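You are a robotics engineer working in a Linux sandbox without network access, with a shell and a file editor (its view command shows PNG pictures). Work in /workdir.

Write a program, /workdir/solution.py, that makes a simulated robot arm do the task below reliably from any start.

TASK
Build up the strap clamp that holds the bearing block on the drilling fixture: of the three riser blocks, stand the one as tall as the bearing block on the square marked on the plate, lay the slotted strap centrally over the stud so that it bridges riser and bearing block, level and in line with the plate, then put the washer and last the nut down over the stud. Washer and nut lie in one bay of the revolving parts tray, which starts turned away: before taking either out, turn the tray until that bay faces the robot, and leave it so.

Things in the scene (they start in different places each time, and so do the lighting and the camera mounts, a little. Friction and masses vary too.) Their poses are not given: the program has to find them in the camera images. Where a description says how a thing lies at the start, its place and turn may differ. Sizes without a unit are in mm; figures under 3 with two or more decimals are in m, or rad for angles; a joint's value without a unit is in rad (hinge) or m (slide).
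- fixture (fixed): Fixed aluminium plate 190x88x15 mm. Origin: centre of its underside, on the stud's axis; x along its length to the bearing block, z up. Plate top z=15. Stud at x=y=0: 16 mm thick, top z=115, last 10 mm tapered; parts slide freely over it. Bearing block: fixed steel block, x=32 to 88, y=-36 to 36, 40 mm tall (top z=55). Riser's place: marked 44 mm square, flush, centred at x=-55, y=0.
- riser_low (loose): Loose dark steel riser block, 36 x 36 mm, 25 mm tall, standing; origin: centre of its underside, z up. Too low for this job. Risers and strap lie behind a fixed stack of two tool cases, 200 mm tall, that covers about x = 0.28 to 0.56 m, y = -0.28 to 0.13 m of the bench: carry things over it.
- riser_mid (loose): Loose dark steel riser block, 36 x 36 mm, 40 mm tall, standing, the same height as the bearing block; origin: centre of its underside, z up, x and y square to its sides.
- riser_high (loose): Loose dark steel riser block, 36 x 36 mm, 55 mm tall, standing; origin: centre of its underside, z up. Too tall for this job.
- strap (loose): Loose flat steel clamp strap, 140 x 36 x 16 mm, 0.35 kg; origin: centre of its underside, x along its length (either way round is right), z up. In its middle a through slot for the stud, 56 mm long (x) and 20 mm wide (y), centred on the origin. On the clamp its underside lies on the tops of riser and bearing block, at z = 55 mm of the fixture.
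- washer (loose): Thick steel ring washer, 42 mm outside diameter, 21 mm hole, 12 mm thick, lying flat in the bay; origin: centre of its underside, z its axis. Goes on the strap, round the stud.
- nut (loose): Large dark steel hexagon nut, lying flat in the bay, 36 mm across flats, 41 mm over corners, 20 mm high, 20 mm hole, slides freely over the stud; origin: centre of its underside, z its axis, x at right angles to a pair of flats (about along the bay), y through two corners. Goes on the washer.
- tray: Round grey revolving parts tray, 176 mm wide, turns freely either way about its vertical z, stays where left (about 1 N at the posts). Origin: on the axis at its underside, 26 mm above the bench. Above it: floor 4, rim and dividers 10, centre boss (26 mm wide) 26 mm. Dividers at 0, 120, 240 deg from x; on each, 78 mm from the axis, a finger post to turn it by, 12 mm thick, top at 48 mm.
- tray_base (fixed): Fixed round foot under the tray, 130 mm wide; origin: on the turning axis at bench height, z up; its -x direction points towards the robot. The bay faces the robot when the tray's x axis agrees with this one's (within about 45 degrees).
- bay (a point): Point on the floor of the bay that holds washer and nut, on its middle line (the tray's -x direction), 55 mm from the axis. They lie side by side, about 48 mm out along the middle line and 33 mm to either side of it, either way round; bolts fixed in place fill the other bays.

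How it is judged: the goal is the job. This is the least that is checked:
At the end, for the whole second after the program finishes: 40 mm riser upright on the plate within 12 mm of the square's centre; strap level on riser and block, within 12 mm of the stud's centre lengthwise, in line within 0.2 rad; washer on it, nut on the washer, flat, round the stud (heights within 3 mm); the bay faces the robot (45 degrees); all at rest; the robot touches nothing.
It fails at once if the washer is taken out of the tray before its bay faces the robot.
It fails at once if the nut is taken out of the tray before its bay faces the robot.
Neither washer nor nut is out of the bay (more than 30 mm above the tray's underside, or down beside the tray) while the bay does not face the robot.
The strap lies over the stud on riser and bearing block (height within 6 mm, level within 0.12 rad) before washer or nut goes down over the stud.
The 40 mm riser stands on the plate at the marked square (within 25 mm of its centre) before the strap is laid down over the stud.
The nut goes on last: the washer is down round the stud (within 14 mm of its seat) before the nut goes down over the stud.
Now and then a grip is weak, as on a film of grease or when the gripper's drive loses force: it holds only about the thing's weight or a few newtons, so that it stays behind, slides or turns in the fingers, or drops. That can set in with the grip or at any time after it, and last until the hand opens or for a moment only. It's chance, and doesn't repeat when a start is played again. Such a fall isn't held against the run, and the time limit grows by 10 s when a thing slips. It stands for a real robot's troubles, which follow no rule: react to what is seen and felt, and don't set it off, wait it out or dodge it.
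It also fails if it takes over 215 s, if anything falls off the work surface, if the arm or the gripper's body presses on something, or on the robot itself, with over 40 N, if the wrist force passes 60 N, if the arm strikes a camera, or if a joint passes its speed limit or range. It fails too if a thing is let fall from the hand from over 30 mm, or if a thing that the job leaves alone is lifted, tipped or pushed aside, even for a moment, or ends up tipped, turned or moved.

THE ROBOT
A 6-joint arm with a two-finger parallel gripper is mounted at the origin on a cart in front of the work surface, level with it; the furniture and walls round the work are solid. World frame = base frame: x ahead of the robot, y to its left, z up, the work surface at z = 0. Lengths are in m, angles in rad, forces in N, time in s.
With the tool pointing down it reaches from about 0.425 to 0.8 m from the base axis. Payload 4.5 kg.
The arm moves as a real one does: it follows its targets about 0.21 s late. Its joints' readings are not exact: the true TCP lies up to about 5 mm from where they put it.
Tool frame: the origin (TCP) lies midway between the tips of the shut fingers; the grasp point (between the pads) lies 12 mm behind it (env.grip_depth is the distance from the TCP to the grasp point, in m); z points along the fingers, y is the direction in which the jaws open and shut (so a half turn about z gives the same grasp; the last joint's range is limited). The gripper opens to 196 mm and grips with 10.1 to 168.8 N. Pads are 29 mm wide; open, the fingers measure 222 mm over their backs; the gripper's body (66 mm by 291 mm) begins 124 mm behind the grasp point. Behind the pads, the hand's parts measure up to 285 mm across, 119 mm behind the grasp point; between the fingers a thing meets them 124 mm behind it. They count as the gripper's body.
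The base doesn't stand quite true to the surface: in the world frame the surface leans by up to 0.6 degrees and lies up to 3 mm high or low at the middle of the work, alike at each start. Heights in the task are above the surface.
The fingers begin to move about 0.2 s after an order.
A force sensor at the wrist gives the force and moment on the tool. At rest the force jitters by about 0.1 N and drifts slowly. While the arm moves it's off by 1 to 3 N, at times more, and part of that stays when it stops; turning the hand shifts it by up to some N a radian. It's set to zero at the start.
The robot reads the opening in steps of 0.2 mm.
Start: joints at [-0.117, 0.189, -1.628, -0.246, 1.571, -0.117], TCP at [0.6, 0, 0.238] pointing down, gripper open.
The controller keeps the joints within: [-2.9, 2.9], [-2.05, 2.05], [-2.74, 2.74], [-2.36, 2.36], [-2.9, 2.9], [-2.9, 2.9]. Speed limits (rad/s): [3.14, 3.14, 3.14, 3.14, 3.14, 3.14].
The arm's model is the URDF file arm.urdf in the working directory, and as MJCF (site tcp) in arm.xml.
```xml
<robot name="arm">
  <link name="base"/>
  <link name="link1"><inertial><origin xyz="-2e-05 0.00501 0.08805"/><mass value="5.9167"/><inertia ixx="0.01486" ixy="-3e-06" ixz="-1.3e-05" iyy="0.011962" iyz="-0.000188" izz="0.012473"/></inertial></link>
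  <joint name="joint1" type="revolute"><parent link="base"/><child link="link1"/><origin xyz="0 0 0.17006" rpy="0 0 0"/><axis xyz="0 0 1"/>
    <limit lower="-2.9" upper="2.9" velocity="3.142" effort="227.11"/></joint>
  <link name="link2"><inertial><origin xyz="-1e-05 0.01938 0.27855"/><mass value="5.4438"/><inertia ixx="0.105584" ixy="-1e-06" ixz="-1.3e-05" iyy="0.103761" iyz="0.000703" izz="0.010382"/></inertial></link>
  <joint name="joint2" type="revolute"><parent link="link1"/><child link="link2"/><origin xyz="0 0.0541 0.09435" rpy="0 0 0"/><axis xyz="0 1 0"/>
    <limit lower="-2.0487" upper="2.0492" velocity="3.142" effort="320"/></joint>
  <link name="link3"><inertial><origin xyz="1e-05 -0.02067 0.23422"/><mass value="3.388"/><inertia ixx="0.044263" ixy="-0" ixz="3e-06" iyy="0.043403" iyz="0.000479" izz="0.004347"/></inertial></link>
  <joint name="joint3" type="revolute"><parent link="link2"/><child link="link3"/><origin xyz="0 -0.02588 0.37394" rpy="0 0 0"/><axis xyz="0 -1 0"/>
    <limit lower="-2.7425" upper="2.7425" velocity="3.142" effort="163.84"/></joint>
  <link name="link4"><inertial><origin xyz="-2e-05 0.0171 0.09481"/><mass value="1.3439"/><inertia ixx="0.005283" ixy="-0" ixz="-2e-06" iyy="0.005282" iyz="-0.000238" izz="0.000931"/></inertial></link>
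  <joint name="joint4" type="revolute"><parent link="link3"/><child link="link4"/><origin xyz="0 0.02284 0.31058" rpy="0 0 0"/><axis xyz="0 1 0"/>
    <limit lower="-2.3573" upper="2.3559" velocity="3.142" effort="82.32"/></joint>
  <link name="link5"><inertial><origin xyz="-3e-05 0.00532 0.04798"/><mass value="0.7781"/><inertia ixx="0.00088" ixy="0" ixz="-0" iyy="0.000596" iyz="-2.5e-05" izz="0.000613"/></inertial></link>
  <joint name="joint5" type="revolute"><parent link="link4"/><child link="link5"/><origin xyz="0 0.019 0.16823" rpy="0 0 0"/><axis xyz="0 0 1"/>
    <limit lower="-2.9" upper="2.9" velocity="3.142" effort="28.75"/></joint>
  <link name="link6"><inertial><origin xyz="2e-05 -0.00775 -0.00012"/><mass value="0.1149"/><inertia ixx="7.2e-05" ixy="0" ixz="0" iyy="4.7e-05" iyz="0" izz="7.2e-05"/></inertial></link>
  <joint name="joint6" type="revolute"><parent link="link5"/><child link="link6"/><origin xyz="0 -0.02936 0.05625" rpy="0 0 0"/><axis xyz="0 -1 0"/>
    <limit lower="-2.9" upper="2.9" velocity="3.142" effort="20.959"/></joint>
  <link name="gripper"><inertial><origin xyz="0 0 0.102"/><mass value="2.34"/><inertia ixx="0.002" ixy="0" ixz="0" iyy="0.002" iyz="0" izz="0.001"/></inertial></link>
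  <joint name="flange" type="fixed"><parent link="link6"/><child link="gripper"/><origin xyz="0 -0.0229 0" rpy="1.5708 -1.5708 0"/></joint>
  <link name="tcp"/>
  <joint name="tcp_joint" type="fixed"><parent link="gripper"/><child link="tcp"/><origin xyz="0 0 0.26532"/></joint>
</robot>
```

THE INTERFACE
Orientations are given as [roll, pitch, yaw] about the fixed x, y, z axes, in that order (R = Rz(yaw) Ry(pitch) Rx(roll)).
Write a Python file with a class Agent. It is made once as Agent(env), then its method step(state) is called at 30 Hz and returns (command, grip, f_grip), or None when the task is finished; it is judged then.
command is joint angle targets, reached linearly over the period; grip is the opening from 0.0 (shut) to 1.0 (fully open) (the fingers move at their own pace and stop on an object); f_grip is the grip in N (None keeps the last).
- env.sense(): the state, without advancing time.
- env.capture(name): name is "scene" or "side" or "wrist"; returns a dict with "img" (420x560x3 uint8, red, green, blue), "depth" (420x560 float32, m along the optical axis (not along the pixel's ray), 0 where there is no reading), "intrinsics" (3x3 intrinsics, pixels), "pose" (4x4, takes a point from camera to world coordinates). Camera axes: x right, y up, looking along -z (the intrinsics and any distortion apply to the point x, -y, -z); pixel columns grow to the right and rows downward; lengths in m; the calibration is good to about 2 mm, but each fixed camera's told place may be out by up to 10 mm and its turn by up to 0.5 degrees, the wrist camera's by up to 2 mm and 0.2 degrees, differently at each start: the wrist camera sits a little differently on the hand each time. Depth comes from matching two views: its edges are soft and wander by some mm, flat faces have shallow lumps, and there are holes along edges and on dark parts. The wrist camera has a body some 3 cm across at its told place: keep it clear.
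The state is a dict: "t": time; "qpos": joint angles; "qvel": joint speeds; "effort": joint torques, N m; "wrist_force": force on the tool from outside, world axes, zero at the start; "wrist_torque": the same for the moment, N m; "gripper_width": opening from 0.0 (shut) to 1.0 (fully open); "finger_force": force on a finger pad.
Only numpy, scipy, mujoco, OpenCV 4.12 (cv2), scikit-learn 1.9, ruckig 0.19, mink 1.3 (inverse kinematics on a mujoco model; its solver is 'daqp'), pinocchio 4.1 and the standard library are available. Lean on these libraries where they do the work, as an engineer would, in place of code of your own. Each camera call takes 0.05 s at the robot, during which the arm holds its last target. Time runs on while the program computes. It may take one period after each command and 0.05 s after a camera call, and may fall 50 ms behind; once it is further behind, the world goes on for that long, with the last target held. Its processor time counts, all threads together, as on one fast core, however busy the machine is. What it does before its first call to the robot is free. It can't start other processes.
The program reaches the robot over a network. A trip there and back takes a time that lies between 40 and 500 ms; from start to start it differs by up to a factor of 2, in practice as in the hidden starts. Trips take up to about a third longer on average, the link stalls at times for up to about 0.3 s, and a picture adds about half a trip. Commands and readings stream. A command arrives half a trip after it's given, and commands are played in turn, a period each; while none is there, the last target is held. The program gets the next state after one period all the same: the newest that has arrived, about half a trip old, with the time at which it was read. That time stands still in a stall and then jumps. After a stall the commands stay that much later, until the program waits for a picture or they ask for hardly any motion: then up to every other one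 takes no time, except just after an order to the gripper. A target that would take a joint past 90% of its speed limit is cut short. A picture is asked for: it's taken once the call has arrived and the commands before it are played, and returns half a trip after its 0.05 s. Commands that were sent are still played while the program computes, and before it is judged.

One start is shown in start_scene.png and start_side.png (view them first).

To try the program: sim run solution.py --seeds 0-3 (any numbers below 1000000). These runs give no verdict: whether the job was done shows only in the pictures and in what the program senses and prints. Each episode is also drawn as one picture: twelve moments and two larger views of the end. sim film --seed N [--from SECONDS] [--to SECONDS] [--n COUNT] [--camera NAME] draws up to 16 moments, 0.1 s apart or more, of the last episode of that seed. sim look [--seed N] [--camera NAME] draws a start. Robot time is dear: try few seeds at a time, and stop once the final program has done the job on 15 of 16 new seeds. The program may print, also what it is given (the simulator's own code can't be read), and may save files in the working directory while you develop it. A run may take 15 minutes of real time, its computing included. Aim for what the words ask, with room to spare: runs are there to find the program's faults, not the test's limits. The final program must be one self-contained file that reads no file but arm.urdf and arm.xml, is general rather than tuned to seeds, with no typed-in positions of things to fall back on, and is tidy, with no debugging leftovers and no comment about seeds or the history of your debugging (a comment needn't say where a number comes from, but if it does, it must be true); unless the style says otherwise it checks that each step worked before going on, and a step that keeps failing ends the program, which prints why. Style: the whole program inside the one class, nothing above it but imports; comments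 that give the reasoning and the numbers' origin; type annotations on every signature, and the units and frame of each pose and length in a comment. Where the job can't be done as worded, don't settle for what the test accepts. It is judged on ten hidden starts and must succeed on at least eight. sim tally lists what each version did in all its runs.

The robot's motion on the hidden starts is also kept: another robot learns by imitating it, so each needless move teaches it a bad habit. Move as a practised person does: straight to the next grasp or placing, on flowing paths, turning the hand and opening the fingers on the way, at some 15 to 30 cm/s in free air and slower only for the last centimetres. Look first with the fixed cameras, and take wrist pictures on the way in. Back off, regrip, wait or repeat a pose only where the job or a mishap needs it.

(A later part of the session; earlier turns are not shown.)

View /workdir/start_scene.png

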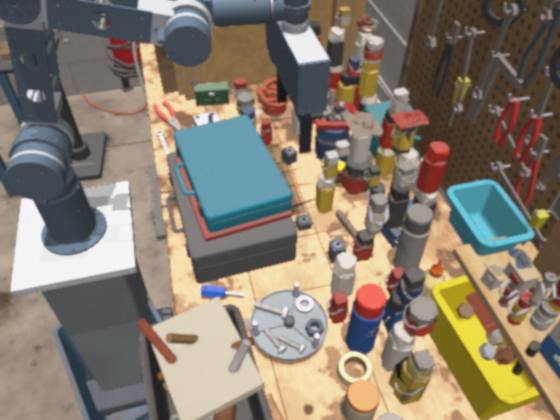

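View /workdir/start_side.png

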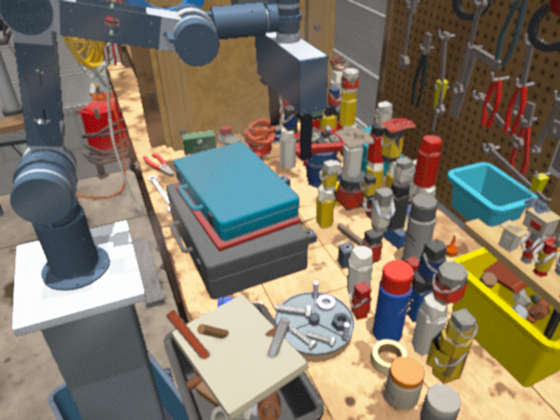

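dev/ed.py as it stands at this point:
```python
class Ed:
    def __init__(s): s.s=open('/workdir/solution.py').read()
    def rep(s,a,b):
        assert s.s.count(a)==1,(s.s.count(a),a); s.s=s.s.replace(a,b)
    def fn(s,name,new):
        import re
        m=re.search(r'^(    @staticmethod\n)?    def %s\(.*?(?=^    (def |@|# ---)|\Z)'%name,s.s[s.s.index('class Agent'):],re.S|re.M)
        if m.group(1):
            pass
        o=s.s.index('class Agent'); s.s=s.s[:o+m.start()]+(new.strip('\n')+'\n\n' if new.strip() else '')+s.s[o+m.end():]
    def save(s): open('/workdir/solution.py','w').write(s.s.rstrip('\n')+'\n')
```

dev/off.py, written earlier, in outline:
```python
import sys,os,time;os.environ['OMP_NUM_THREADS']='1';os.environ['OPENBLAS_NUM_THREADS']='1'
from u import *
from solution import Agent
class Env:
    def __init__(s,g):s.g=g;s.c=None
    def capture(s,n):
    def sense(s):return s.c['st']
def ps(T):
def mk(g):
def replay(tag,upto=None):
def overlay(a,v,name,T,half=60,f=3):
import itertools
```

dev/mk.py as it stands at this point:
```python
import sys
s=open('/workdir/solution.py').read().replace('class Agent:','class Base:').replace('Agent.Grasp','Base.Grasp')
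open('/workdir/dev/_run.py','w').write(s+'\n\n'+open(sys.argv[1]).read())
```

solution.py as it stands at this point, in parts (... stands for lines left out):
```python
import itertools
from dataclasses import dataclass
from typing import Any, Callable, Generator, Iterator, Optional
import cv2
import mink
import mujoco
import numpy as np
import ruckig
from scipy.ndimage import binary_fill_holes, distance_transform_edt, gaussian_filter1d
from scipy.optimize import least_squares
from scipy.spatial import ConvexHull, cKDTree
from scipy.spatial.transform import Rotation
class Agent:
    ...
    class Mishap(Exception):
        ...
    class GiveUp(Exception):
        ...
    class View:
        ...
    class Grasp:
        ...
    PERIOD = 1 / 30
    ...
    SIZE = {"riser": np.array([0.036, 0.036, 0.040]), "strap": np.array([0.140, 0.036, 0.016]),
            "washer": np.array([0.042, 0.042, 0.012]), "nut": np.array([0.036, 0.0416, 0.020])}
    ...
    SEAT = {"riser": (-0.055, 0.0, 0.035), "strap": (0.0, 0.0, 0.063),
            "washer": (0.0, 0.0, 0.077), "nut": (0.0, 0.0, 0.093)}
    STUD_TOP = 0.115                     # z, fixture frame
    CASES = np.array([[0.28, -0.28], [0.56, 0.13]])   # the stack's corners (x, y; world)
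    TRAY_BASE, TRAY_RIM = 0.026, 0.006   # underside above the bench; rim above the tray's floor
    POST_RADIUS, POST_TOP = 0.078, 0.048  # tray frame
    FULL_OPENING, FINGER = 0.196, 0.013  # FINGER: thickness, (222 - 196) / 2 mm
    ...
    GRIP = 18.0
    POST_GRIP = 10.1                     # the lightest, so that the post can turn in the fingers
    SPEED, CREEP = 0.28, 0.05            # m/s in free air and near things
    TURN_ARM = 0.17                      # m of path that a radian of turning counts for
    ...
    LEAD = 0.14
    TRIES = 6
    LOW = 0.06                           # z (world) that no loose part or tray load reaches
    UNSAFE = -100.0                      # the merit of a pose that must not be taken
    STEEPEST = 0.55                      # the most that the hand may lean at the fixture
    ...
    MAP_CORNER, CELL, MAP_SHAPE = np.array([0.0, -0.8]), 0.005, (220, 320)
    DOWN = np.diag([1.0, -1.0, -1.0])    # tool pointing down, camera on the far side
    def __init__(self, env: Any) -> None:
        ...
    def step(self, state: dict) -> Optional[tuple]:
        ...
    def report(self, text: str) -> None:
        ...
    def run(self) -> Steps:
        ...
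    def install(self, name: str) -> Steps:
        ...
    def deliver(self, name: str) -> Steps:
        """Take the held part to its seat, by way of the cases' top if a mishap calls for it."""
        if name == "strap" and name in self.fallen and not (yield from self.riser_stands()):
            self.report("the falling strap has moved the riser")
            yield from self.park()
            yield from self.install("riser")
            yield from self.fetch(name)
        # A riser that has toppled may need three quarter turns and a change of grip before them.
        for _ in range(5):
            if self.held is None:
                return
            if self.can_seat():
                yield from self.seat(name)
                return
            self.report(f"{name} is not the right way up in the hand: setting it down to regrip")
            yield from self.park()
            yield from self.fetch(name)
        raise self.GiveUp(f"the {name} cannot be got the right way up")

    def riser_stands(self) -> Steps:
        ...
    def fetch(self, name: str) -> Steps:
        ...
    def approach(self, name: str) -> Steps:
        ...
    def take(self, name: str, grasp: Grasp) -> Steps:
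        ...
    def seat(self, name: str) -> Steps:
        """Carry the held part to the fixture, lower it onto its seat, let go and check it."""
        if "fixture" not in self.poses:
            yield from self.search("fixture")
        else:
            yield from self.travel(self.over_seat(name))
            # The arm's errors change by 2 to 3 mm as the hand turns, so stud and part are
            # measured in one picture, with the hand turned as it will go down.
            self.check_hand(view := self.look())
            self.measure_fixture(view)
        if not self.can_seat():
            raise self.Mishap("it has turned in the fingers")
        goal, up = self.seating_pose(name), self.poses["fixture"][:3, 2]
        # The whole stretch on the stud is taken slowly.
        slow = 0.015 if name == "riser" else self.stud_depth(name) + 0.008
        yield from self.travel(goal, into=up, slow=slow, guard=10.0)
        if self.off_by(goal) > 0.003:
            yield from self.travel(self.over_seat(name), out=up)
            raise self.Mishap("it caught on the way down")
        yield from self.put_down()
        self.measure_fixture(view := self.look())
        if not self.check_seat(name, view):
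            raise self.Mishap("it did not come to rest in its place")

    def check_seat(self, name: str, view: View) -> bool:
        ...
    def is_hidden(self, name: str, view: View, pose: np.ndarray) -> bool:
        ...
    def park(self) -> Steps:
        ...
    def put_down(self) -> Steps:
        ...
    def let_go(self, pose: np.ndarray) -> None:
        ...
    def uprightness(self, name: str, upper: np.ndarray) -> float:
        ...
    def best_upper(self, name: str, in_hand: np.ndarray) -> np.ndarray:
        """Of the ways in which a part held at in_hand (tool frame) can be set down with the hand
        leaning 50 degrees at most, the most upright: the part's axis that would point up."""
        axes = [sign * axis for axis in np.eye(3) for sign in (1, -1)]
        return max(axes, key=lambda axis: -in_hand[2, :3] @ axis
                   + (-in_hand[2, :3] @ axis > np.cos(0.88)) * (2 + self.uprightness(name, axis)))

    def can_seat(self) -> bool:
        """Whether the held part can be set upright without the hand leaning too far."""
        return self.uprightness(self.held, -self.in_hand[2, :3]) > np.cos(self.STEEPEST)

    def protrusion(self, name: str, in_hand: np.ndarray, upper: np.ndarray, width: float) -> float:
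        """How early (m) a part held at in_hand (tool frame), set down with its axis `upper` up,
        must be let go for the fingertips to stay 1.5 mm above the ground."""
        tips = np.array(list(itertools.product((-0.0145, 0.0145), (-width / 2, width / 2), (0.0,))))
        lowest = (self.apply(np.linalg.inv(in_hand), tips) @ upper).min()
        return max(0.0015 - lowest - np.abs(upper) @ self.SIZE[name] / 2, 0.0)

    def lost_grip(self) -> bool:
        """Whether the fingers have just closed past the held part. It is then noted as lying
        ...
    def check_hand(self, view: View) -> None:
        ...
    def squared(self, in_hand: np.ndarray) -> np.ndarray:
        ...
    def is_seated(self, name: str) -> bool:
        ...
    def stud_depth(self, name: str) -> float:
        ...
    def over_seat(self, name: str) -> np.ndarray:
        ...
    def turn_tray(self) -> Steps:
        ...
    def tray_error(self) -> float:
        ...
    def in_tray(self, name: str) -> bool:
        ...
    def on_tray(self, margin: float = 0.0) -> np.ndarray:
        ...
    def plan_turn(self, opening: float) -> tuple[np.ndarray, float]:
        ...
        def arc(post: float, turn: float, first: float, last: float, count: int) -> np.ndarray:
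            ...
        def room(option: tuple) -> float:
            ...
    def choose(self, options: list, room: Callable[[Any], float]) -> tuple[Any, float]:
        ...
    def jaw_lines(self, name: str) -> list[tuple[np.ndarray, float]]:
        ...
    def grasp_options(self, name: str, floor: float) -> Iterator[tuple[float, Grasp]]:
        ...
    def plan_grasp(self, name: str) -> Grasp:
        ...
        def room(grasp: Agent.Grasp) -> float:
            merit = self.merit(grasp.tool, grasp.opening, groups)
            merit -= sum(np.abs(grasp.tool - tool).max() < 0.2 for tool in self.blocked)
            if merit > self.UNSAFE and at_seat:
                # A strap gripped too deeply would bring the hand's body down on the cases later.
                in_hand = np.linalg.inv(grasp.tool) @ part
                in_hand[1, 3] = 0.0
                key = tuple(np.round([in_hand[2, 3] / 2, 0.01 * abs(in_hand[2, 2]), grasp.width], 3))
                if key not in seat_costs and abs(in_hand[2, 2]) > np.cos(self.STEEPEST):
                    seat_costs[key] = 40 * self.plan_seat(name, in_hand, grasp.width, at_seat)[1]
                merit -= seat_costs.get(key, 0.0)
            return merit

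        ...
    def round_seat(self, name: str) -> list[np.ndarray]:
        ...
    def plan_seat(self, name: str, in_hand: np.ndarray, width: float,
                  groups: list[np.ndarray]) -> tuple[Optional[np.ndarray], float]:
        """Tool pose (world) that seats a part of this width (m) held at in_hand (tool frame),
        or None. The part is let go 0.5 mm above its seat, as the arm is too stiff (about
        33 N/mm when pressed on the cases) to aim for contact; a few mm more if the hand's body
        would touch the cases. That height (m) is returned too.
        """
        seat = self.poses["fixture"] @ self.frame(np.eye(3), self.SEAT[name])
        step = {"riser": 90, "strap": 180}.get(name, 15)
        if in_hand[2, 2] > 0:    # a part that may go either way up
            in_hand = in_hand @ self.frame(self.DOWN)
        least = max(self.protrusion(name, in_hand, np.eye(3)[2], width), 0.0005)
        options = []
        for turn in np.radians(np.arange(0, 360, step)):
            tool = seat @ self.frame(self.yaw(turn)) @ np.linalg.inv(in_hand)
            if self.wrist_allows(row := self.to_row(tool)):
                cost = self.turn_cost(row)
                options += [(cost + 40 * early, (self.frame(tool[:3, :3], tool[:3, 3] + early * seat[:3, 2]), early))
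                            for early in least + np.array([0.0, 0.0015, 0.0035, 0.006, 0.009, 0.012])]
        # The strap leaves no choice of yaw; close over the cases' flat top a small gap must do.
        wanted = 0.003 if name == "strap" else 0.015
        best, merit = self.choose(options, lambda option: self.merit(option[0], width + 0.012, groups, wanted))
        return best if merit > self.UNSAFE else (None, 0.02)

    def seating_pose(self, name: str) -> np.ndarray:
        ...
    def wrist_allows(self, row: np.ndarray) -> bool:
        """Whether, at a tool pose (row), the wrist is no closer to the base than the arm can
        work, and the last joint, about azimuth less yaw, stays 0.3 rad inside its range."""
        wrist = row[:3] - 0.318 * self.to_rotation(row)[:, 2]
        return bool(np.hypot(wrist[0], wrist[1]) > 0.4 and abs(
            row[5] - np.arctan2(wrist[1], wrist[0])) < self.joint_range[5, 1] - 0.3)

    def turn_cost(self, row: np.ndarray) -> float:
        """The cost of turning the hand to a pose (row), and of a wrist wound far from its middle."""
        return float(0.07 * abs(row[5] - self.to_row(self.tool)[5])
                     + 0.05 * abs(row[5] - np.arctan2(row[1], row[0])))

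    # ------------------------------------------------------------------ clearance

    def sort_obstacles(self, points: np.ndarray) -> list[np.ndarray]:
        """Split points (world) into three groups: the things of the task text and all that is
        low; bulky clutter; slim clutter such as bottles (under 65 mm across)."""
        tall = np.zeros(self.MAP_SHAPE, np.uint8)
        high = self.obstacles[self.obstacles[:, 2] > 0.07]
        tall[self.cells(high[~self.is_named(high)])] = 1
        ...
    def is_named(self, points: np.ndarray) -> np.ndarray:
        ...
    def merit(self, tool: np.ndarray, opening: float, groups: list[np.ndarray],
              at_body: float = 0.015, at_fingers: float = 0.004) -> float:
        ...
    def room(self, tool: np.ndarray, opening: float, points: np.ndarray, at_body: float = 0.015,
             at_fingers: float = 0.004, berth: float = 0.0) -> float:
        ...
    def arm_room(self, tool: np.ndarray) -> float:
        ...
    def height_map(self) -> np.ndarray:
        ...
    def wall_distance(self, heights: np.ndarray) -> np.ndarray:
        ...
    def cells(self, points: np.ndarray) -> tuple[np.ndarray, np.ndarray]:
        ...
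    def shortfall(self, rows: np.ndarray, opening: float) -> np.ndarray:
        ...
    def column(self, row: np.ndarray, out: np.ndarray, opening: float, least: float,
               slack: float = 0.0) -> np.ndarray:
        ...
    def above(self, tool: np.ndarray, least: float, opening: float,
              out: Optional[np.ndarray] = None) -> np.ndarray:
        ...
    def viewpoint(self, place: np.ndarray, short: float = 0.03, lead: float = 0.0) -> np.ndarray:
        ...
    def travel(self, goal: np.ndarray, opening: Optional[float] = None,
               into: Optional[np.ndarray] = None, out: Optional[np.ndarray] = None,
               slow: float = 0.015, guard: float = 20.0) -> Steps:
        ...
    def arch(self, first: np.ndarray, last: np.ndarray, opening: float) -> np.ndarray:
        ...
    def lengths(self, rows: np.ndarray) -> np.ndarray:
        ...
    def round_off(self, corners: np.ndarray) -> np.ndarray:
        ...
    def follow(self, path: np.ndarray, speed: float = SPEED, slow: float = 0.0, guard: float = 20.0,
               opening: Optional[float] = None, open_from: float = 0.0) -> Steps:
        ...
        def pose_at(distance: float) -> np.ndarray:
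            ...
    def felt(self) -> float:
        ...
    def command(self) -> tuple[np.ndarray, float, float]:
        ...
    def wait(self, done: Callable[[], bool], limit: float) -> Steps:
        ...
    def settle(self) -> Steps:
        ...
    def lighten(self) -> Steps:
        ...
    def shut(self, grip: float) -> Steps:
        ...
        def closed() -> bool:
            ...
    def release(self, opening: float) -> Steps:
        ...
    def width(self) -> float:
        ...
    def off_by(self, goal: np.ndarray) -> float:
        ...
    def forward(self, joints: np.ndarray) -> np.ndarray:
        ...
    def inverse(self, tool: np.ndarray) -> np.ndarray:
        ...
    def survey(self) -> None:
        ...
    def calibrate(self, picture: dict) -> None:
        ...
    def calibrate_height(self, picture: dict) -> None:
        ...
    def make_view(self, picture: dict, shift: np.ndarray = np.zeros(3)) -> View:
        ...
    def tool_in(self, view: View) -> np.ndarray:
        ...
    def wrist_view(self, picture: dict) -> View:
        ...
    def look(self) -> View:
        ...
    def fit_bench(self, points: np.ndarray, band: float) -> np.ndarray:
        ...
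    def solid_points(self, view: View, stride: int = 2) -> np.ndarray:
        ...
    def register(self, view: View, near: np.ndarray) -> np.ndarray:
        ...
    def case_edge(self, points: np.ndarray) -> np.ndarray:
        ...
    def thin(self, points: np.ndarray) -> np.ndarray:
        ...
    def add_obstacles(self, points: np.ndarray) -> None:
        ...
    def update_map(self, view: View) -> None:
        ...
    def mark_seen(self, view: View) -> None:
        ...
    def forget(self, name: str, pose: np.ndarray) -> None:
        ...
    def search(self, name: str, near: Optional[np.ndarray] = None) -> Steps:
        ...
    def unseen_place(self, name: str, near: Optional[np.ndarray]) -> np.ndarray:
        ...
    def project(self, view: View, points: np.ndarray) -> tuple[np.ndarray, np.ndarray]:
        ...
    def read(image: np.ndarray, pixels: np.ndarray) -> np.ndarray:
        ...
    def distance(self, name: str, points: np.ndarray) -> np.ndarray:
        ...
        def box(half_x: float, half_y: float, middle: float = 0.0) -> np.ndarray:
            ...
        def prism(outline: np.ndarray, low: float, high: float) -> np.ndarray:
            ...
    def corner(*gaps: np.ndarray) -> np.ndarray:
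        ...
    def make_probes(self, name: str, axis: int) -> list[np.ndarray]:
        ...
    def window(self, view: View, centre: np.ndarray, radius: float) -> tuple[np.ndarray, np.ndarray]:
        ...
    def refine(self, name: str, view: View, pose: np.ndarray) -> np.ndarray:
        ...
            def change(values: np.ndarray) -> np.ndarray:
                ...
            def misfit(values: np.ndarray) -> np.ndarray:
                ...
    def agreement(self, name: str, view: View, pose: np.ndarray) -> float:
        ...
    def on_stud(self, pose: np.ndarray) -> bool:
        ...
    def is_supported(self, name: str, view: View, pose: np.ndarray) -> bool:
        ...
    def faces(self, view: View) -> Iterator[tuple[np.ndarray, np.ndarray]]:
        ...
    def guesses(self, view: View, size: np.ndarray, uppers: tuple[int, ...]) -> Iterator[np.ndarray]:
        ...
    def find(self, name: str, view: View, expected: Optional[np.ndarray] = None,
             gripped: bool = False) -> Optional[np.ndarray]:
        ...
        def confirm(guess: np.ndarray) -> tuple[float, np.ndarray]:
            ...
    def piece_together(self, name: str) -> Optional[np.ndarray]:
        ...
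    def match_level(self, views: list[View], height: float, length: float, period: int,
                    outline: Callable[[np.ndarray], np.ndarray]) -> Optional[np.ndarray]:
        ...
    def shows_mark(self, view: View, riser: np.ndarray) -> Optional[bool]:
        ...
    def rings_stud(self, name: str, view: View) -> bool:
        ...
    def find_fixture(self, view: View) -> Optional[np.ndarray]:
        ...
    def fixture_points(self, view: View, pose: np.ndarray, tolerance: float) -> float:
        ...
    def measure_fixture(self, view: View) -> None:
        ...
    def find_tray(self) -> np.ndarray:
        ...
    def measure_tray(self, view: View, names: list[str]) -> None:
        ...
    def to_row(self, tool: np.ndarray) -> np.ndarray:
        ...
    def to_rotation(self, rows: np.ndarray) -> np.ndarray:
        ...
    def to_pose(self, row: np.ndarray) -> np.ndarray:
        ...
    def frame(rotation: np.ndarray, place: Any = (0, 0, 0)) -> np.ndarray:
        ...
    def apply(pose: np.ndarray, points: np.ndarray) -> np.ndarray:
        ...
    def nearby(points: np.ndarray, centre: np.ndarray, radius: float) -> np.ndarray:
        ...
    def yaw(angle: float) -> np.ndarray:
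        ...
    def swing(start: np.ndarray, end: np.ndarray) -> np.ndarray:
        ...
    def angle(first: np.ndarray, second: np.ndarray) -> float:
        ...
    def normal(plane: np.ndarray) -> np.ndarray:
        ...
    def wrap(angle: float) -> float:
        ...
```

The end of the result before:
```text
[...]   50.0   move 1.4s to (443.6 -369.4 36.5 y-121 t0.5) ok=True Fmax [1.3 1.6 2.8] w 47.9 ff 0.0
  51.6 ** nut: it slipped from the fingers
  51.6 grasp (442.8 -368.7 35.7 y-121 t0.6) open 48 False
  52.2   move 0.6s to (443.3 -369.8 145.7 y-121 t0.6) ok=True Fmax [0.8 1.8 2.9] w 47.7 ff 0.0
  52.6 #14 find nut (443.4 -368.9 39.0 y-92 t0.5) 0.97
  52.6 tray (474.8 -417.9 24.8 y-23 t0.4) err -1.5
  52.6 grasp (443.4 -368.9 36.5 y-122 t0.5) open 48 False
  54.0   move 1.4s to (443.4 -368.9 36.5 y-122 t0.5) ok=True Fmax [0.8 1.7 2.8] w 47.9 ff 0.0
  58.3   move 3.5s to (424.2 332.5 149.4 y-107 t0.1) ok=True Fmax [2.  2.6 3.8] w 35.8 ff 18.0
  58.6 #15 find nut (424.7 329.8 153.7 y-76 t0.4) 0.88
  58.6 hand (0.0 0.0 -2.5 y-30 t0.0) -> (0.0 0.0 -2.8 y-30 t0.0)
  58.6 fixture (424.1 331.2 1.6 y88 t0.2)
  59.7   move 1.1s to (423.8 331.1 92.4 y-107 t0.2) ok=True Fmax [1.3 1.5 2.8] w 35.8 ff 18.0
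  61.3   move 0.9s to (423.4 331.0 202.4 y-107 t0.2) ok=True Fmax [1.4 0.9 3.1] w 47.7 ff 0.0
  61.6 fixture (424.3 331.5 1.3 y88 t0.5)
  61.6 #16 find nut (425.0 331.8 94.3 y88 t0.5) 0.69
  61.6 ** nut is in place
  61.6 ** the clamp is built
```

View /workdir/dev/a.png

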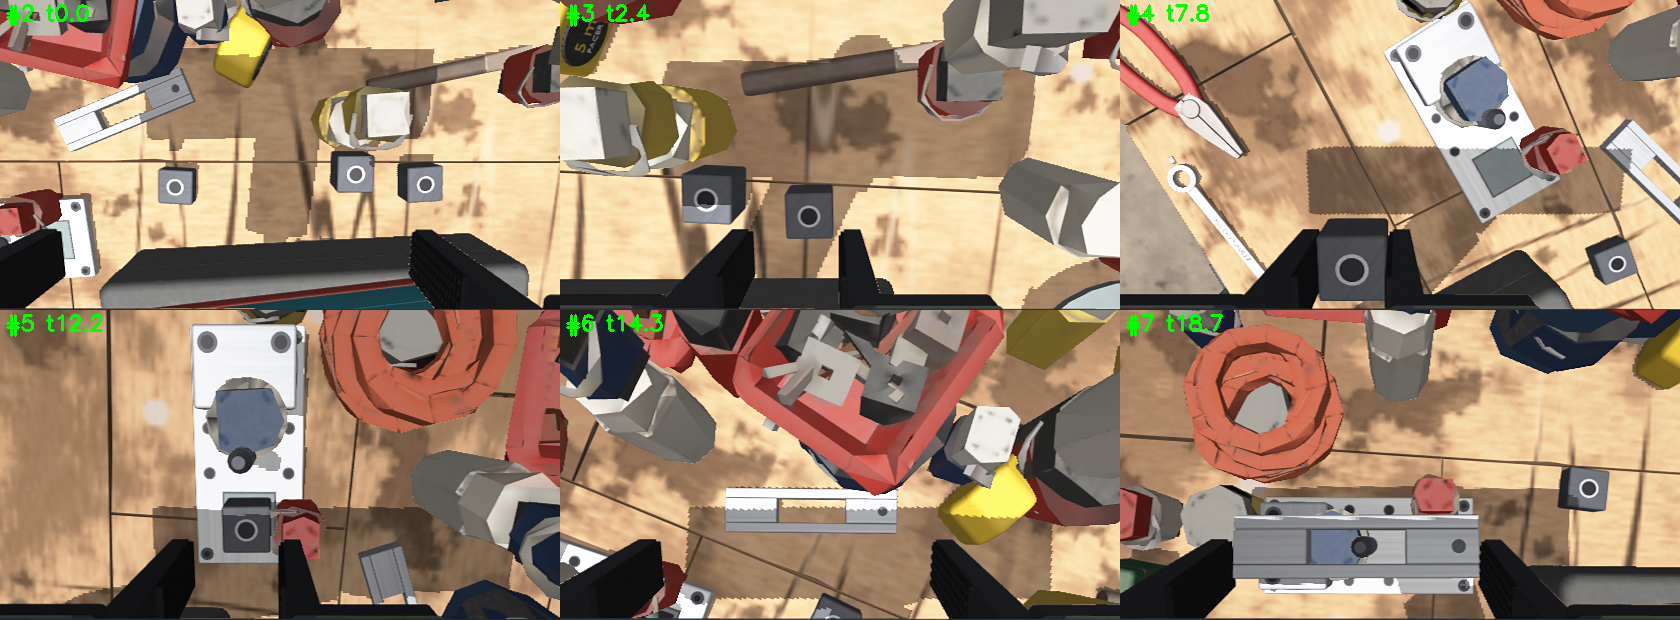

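```bash
cd /workdir/dev; cat tr.py; python tr.py 2428 7.6 9.5 2; python tr.py 2428 49.4 51 2; python tr.py 2433 50 51.7 2
```

```text
import sys
from u import *
caps,log,_=load(sys.argv[1]);n=int(sys.argv[4]) if len(sys.argv)>4 else 2
for st,r,T,h in log[::n]:
    if float(sys.argv[2])<st['t']<float(sys.argv[3]): print('%.2f'%st['t'],(fk(st['qpos'])[:3,3]*1e3).round(1),(T[:3,3]*1e3).round(1),st['wrist_force'].round(1),'w %.1f ff %.1f'%(st['gripper_width']*196,st['finger_force']),h)
7.62 [ 628.2 -327.1   29.3] [ 628.9 -323.1   14.7] [-1.1 -1.7  0. ] w 47.9 ff 0.0 None
7.68 [ 628.3 -326.2   26.4] [ 628.9 -323.1   14.7] [-1.2 -2.1  0. ] w 47.9 ff 0.0 None
7.75 [ 628.4 -325.4   23.4] [ 628.9 -323.1   14.7] [-1.5 -1.7 -0.6] w 47.9 ff 0.0 None
7.83 [ 628.5 -324.5   20.1] [ 628.9 -323.1   14.7] [-1.5 -2.  -0.9] w 47.9 ff 0.0 None
7.88 [ 628.6 -323.9   18. ] [ 628.9 -323.1   14.7] [-2.3 -2.  -0.9] w 47.9 ff 0.0 None
7.96 [ 628.7 -323.4   16.4] [ 628.9 -323.1   14.7] [-1.8 -1.7 -1. ] w 47.9 ff 0.0 None
8.02 [ 628.8 -323.3   15.8] [ 628.9 -323.1   14.7] [-1.8 -1.9 -0.5] w 47.9 ff 0.0 None
8.08 [ 628.9 -323.2   15.4] [ 628.9 -323.1   14.7] [-1.6 -2.  -0.6] w 47.9 ff 0.0 None
8.16 [ 628.9 -323.2   15.1] [ 628.9 -323.1   14.7] [-1.7 -2.  -0.4] w 47.9 ff 0.0 None
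8.22 [ 628.9 -323.2   15. ] [ 628.9 -323.1   14.7] [-1.7 -1.8 -0.4] w 47.9 ff 0.0 None
8.28 [ 628.9 -323.1   14.9] [ 628.9 -323.1   14.7] [-1.8 -2.  -0.3] w 47.9 ff 0.0 None
8.35 [ 628.9 -323.1   14.8] [ 628.9 -323.1   14.7] [-1.8 -2.  -0.3] w 47.9 ff 0.0 None
8.43 [ 628.9 -323.1   14.8] [ 628.9 -323.1   14.7] [-1.7 -2.1 -0.4] w 43.1 ff 0.0 None
8.49 [ 629.  -323.1   14.8] [ 628.9 -323.1   14.7] [-2.1 -1.6  0.7] w 36.6 ff 17.7 None
8.56 [ 629.  -323.1   14.8] [ 628.9 -323.1   14.7] [-1.8 -2.   0.4] w 36.6 ff 17.7 None
8.62 [ 629.  -323.1   14.8] [ 628.9 -323.1   14.9] [-1.8 -2.   0.4] w 36.6 ff 17.7 riser
8.69 [ 629.  -323.1   14.8] [ 628.8 -323.6   16.6] [-1.6 -2.   0.1] w 35.8 ff 16.3 riser
8.75 [ 629.  -323.1   14.8] [ 628.5 -324.8   21.1] [-1.5 -1.9  0.2] w 35.8 ff 16.6 riser
8.82 [ 629.  -323.1   14.8] [ 628.1 -326.9   29. ] [-1.6 -1.8  0. ] w 35.8 ff 16.6 riser
8.89 [ 628.6 -322.8   14.9] [ 627.4 -329.9   40.3] [-1.1 -2.2 -3.2] w 35.8 ff 16.6 riser
8.96 [ 627.6 -322.6   17.1] [ 626.5 -333.8   54.9] [-1.4 -1.2 -5.1] w 35.8 ff 16.6 riser
9.02 [ 627.4 -324.    22.9] [ 625.5 -338.4   71.9] [-0.9 -1.1 -4.6] w 35.8 ff 16.6 riser
9.09 [ 627.3 -327.3   34.6] [ 624.5 -343.2   89.9] [-0.2 -1.8 -3.4] w 35.6 ff 16.5 riser
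9.16 [ 627.  -331.3   48.4] [ 623.4 -348.   107.7] [-1.3 -1.2 -2.1] w 19.4 ff 0.0 None
9.22 [ 626.7 -335.5   62.9] [ 622.5 -351.7  122.7] [-1.3 -1.6 -0.4] w 5.8 ff 0.0 None
9.28 [ 626.1 -340.7   80.9] [ 621.9 -353.3  130.1] [-0.8 -1.9 -0.5] w 1.3 ff 0.0 None
9.35 [ 625.3 -345.6   99.4] [ 621.8 -353.5  131.4] [-1.1 -2.3  0.5] w 0.4 ff 0.0 None
9.42 [ 624.4 -349.5  116.5] [ 621.8 -353.5  131.4] [-1.5 -3.6  1.9] w 0.4 ff 0.0 None
49.42 [ 440.4 -412.6   38.4] [ 440.5 -412.7   35.9] [-3.  -1.8 -0.5] w 54.1 ff 0.0 None
49.48 [ 440.5 -412.6   37.4] [ 440.5 -412.7   35.9] [-3.  -1.7  0.2] w 54.1 ff 0.0 None
49.54 [ 440.5 -412.7   36.8] [ 440.5 -412.7   35.9] [-3.  -2.   0.1] w 54.1 ff 0.0 None
49.61 [ 440.5 -412.7   36.5] [ 440.5 -412.7   35.9] [-2.8 -1.7 -0.2] w 54.1 ff 0.0 None
49.68 [ 440.5 -412.7   36.3] [ 440.5 -412.7   35.9] [-2.8 -1.6  0. ] w 54.1 ff 0.0 None
49.74 [ 440.5 -412.7   36.1] [ 440.5 -412.7   35.9] [-2.8 -1.6  0.2] w 54.1 ff 0.0 None
49.82 [ 440.5 -412.7   36.1] [ 440.5 -412.7   35.9] [-2.9 -1.6  0.2] w 54.1 ff 0.0 None
49.88 [ 440.5 -412.7   36. ] [ 440.5 -412.7   35.9] [-2.9 -1.5  0.1] w 53.7 ff 0.0 None
49.95 [ 440.5 -412.7   36. ] [ 440.5 -412.7   35.9] [-3.1 -1.4 -0. ] w 43.5 ff 0.0 None
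50.02 [ 440.5 -412.7   36. ] [ 440.5 -412.7   35.9] [-3.  -1.3  0.3] w 40.4 ff 18.0 None
50.08 [ 440.5 -412.7   36. ] [ 440.5 -412.7   35.9] [-3.  -1.3  0.4] w 40.4 ff 18.0 washer
50.14 [ 440.5 -412.7   36. ] [ 440.5 -412.7   36.7] [-3.  -1.4  0.4] w 40.4 ff 18.0 washer
50.22 [ 440.5 -412.7   36. ] [ 440.5 -412.7   39.7] [-3.  -1.3  0.3] w 40.4 ff 18.0 washer
50.28 [ 440.5 -412.7   36. ] [ 440.5 -412.7   46.1] [-3.  -1.4  0.2] w 40.2 ff 18.3 washer
50.34 [ 440.4 -412.6   35.9] [ 440.6 -412.7   56.1] [-2.4 -2.2  0.1] w 40.6 ff 9.0 washer
50.41 [ 439.7 -411.8   36.7] [ 440.8 -412.1   69.6] [-3.3 -1.9 -3. ] w 40.6 ff 8.5 washer
50.48 [ 439.6 -411.7   41.4] [ 441.2 -409.4   85.8] [-3.7 -2.3 -1.2] w 31.2 ff 0.0 None
50.55 [ 440.  -411.8   51.4] [ 441.9 -403.   100.3] [-2.6 -2.3 -1.6] w 6.9 ff 0.0 None
50.62 [ 440.4 -410.6   63.7] [ 442.4 -397.4  108. ] [-3.6 -2.8 -2.4] w 1.7 ff 0.0 None
50.68 [ 441.3 -406.9   78.5] [ 442.6 -395.9  109.8] [-3.3 -3.8 -0.9] w 0.4 ff 0.0 None
50.75 [ 442.5 -401.1   93.3] [ 442.6 -395.9  109.9] [-3.  -1.9  1.2] w 0.4 ff 0.0 None
50.82 [ 443.4 -396.3  104.1] [ 442.5 -396.2  110.6] [-2.9 -0.   3.7] w 1.3 ff 0.0 None
50.88 [ 443.6 -394.4  109. ] [ 442.4 -397.5  113.4] [-2.8 -1.3  2.4] w 11.0 ff 0.0 None
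50.95 [ 443.2 -394.   109.8] [ 442.1 -400.   118.9] [-2.5 -1.3  0.4] w 24.4 ff 0.0 None
50.07 [ 443.9 -369.8   38.9] [ 443.6 -369.4   36.5] [0.  0.1 0.1] w 47.9 ff 0.0 None
50.13 [ 443.8 -369.7   38.2] [ 443.6 -369.4   36.5] [0.3 0.1 0.2] w 47.9 ff 0.0 None
50.20 [ 443.7 -369.6   37.5] [ 443.6 -369.4   36.5] [-0.1  0.4 -0.2] w 47.9 ff 0.0 None
50.27 [ 443.6 -369.5   37.1] [ 443.6 -369.4   36.5] [ 0.2  0.5 -0.1] w 47.9 ff 0.0 None
50.33 [ 443.6 -369.5   36.9] [ 443.6 -369.4   36.5] [0.1 0.5 0. ] w 47.9 ff 0.0 None
50.40 [ 443.6 -369.5   36.7] [ 443.6 -369.4   36.5] [-0.1  0.6  0.2] w 47.9 ff 0.0 None
50.47 [ 443.6 -369.5   36.7] [ 443.6 -369.4   36.5] [-0.1  0.6  0.2] w 47.9 ff 0.0 None
50.53 [ 443.6 -369.5   36.6] [ 443.6 -369.4   36.5] [-0.1  0.6  0.3] w 47.9 ff 0.0 None
50.60 [ 443.6 -369.5   36.6] [ 443.6 -369.4   36.5] [-0.   0.7  0.2] w 47.9 ff 0.0 None
50.67 [ 443.5 -369.5   36.5] [ 443.6 -369.4   36.5] [-0.   0.6  0.1] w 40.4 ff 0.0 None
50.73 [ 443.5 -369.5   36.5] [ 443.6 -369.4   36.5] [-0.4  0.6  0.2] w 35.8 ff 18.0 None
50.80 [ 443.5 -369.5   36.5] [ 443.6 -369.4   36.5] [-0.2  0.5  0.2] w 35.8 ff 18.0 nut
50.87 [ 443.5 -369.5   36.5] [ 443.6 -369.4   37.3] [-0.3  0.6  0.1] w 35.8 ff 13.6 nut
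50.93 [ 443.5 -369.5   36.5] [ 443.6 -369.4   40.3] [-0.   0.5  0. ] w 35.8 ff 2.6 nut
50.99 [ 443.5 -369.5   36.5] [ 443.6 -369.5   46.7] [-0.   0.4  0. ] w 35.8 ff 2.3 nut
51.07 [ 443.5 -369.5   36.5] [ 443.6 -369.4   56.7] [-0.1  0.5  0. ] w 35.8 ff 2.3 nut
51.13 [ 443.2 -369.1   36.6] [ 443.6 -369.1   70.2] [ 0.2  0.8 -1.1] w 35.8 ff 2.3 nut
51.20 [ 442.6 -368.5   38.7] [ 443.6 -367.4   86.7] [ 0.1  0.9 -2.2] w 35.8 ff 2.3 nut
51.26 [ 442.6 -368.5   43.9] [ 443.5 -361.9  104.1] [ 0.2  0.4 -2. ] w 35.8 ff 2.3 nut
51.33 [ 442.8 -368.7   54.7] [ 443.2 -352.1  119.8] [ 0.1  0.6 -1. ] w 19.8 ff 0.0 None
51.38 [ 442.9 -368.2   64.3] [ 442.9 -342.4  131.8] [ 1.  -0.1 -2. ] w 6.9 ff 0.0 None
51.38 [ 442.9 -368.2   64.3] [ 442.8 -337.4  137.5] [ 1.  -0.1 -2. ] w 6.9 ff 0.0 None
51.38 [ 442.9 -368.2   64.3] [ 442.8 -336.5  138.5] [ 1.  -0.1 -2. ] w 6.9 ff 0.0 None
51.59 [ 443.8 -351.3  114.2] [ 442.8 -336.5  138.5] [-0.6  1.2  2.9] w 0.4 ff 0.0 None
51.66 [ 443.8 -344.9  125.7] [ 442.8 -337.3  138.6] [-0.2  1.2  2.2] w 0.4 ff 0.0 None
```

```bash
cd /workdir/dev; cat > e.py <<'E'
from ed import Ed
e=Ed()
e.fn('can_seat','''
    def can_seat(self) -> bool:
        """Whether the part, as it is held, can be seated upright with room for the hand."""
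        if self.uprightness(self.held, -self.in_hand[2, :3]) < np.cos(self.STEEPEST):
            return False
        return "fixture" not in self.poses or self.plan_seat(
            self.held, self.in_hand, self.held_width, self.round_seat(self.held))[0] is not None
''')
e.rep('''f"{name} is not the right way up in the hand: setting it down to regrip"''','''f"{name} cannot be seated as it is held: setting it down to regrip"''')
e.rep('''f"the {name} cannot be got the right way up"''','''f"no grip was found with which the {name} can be seated"''')
e.rep('''raise self.Mishap("it has turned in the fingers")''','''raise self.Mishap("it sits awkwardly in the fingers")''')
e.rep('''                    seat_costs[key] = 40 * self.plan_seat(name, in_hand, grasp.width, at_seat)[1]
''','''                    early = self.plan_seat(name, in_hand, grasp.width, at_seat)[1]
                    seat_costs[key] = 40 * early if early < 0.008 else 1.2    # it may need a regrip
''')
e.fn('turn_cost','''
    def turn_cost(self, row: np.ndarray) -> float:
        """The cost of turning the hand to a pose (row), and of a wrist wound far from its middle.
        Turning costs more when the hand is there already and cannot turn on the way."""
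        now = self.to_row(self.tool)
        rate = 0.2 if np.hypot(*(row - now)[:2]) < 0.05 else 0.07
        return float(rate * abs(row[5] - now[5]) + 0.05 * abs(row[5] - np.arctan2(row[1], row[0])))
''')
e.save()
E
python e.py
cat > t15.py <<'E'
from off import *
for i,a,v,c in replay('2435'):
    if i in(5,6):
        a.poses['strap']=a.find('strap',v,a.poses['strap']) if i==6 else a.poses['strap']
        t=time.time();g=a.plan_grasp('strap');ih=np.linalg.inv(g.tool)@a.poses['strap'];print(ps(g.tool),g.opening,g.tight,time.time()-t,a.plan_seat('strap',ih,g.width,a.round_seat('strap'))[1])
    if i==7:
        print(a.plan_seat('strap',a.in_hand,.139,a.round_seat('strap'))[1],a.case_top)
E
python t15.py
```

```text
(670.4 130.6 13.4 yaw 21.4 tilt 14.9) 0.15200000000000002 False 0.373945951461792 0.0125
(678.2 133.1 11.6 yaw 21.2 tilt 9.7) 0.15200000000000002 True 0.3917264938354492 0.0095
0.0125 [[ 0.2798  0.1113]
 [ 0.3194 -0.2354]
 [ 0.5527 -0.2088]
 [ 0.513   0.138 ]]
```

```bash
cd /workdir/dev; sed -i 's/0.0035, 0.006, 0.009, 0.012\]/0.0035, 0.006, 0.009]/; s/if early < 0.008 else 1.2/if early < 0.007 else 1.2/' ../solution.py
cat log.py > drop.py; cat >> drop.py <<'E'
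class Agent(Logged):
    """opens the fingers briefly once per part, at a random moment of the carry"""
    def __init__(s,env):
        super().__init__(env);r=np.random.default_rng();s.when={n:r.uniform(.5,3.3) for n in s.SIZE};s.when['strap']=r.uniform(.4,1.8);s.since=None;s.left=0
    def step(s,st):
        r=super().step(st)
        if r is None:return r
        if s.held is None:s.since=None
        elif s.since is None:s.since=st['t']
        if s.held in s.when and st['t']-s.since>s.when[s.held]:
            del s.when[s.held];s.left=4;s.report('TEST drop %s at %s'%(s.held,ps(s.tool)));s.w=s.held_width+.012
        if s.left: s.left-=1;return r[0],s.w/.196,r[2]
        return r
E
cd ..; python dev/mk.py dev/plain.py; sim run dev/_run.py --seeds 26; python dev/mk.py dev/drop.py; sim run dev/_run.py --seeds 27-29
```

```text
seed 26: ran (66.89 s, 2.56 s of it while the program computed)
  peaks (forces smoothed over 0.04 s; joint_speed as a share of its limit): {'wrist_N': 30.77, 'joint_speed': 0.35}
  printed:
    r_221977_2611
       5.7 s  riser: it slipped from the fingers
      16.4 s  riser is in place
      18.4 s  no grasp of the strap keeps well clear of the clutter: going in slowly
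      22.6 s  strap: it slipped from the fingers
      23.8 s  no grasp of the strap keeps well clear of the clutter: going in slowly
      33.9 s  strap is in place
      41.7 s  tray turned by -129 degrees
      52.5 s  washer is in place
      65.3 s  nut is in place
      65.3 s  the clamp is built
    {'riser': '(-55.7 -2.7 34.0 y2 t0.5)', 'strap': '(1.7 0.9 62.4 y3 t0.4)', 'washer': '(0.0 -0.6 77.0 y0 t0.1)', 'nut': '(-0.0 0.0 93.0 y-0 t0.0)'}
seed 26 drawn, picture: /workdir/pics/film_34_26.png
1 run
seed 27: stopped at 11.47 s: the arm or the gripper's body pressed on something with over 40 N (arm wrist2 on compressor_stand_c7) (11.47 s, 1.02 s of it while the program computed)
  peaks (forces smoothed over 0.04 s; joint_speed as a share of its limit): {'wrist_N': 20.29, 'joint_speed': 0.55}
  printed:
    r_222160_2647
       2.6 s  no grasp of the riser keeps well clear of the clutter: going in slowly
       8.7 s  TEST drop riser at (493.8 211.8 198.6 y99 t1.0)
       9.5 s  riser: it slipped from the fingers
seed 28: ran (11.01 s, 0.86 s of it while the program computed)
  peaks (forces smoothed over 0.04 s; joint_speed as a share of its limit): {'wrist_N': 4.51, 'joint_speed': 0.88}
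  printed:
    r_222160_2650
       5.6 s  TEST drop riser at (608.4 -96.9 216.6 y24 t0.3)
       6.5 s  riser: it slipped from the fingers
       8.8 s  giving up: the path leads out of the arm's reach
seed 29: stopped at 45.37 s: the arm or the gripper's body pressed on something with over 40 N (gripper body/arm wrist3 on switch_box_0_c4) (45.37 s, 1.42 s of it while the program computed)
  peaks (forces smoothed over 0.04 s; joint_speed as a share of its limit): {'wrist_N': 40.09, 'joint_speed': 0.45}
  printed:
    r_222160_2649
       8.2 s  TEST drop riser at (452.9 113.1 241.4 y76 t1.2)
       8.9 s  riser: it slipped from the fingers
      14.8 s  riser cannot be seated as it is held: setting it down to regrip
      24.9 s  riser cannot be seated as it is held: setting it down to regrip
      25.8 s  riser: it slipped from the fingers
      29.5 s  riser cannot be seated as it is held: setting it down to regrip
seed 27 drawn, picture: /workdir/pics/film_37_27.png
seed 28 drawn, picture: /workdir/pics/film_37_28.png
seed 29 drawn, picture: /workdir/pics/film_37_29.png
3 run
```

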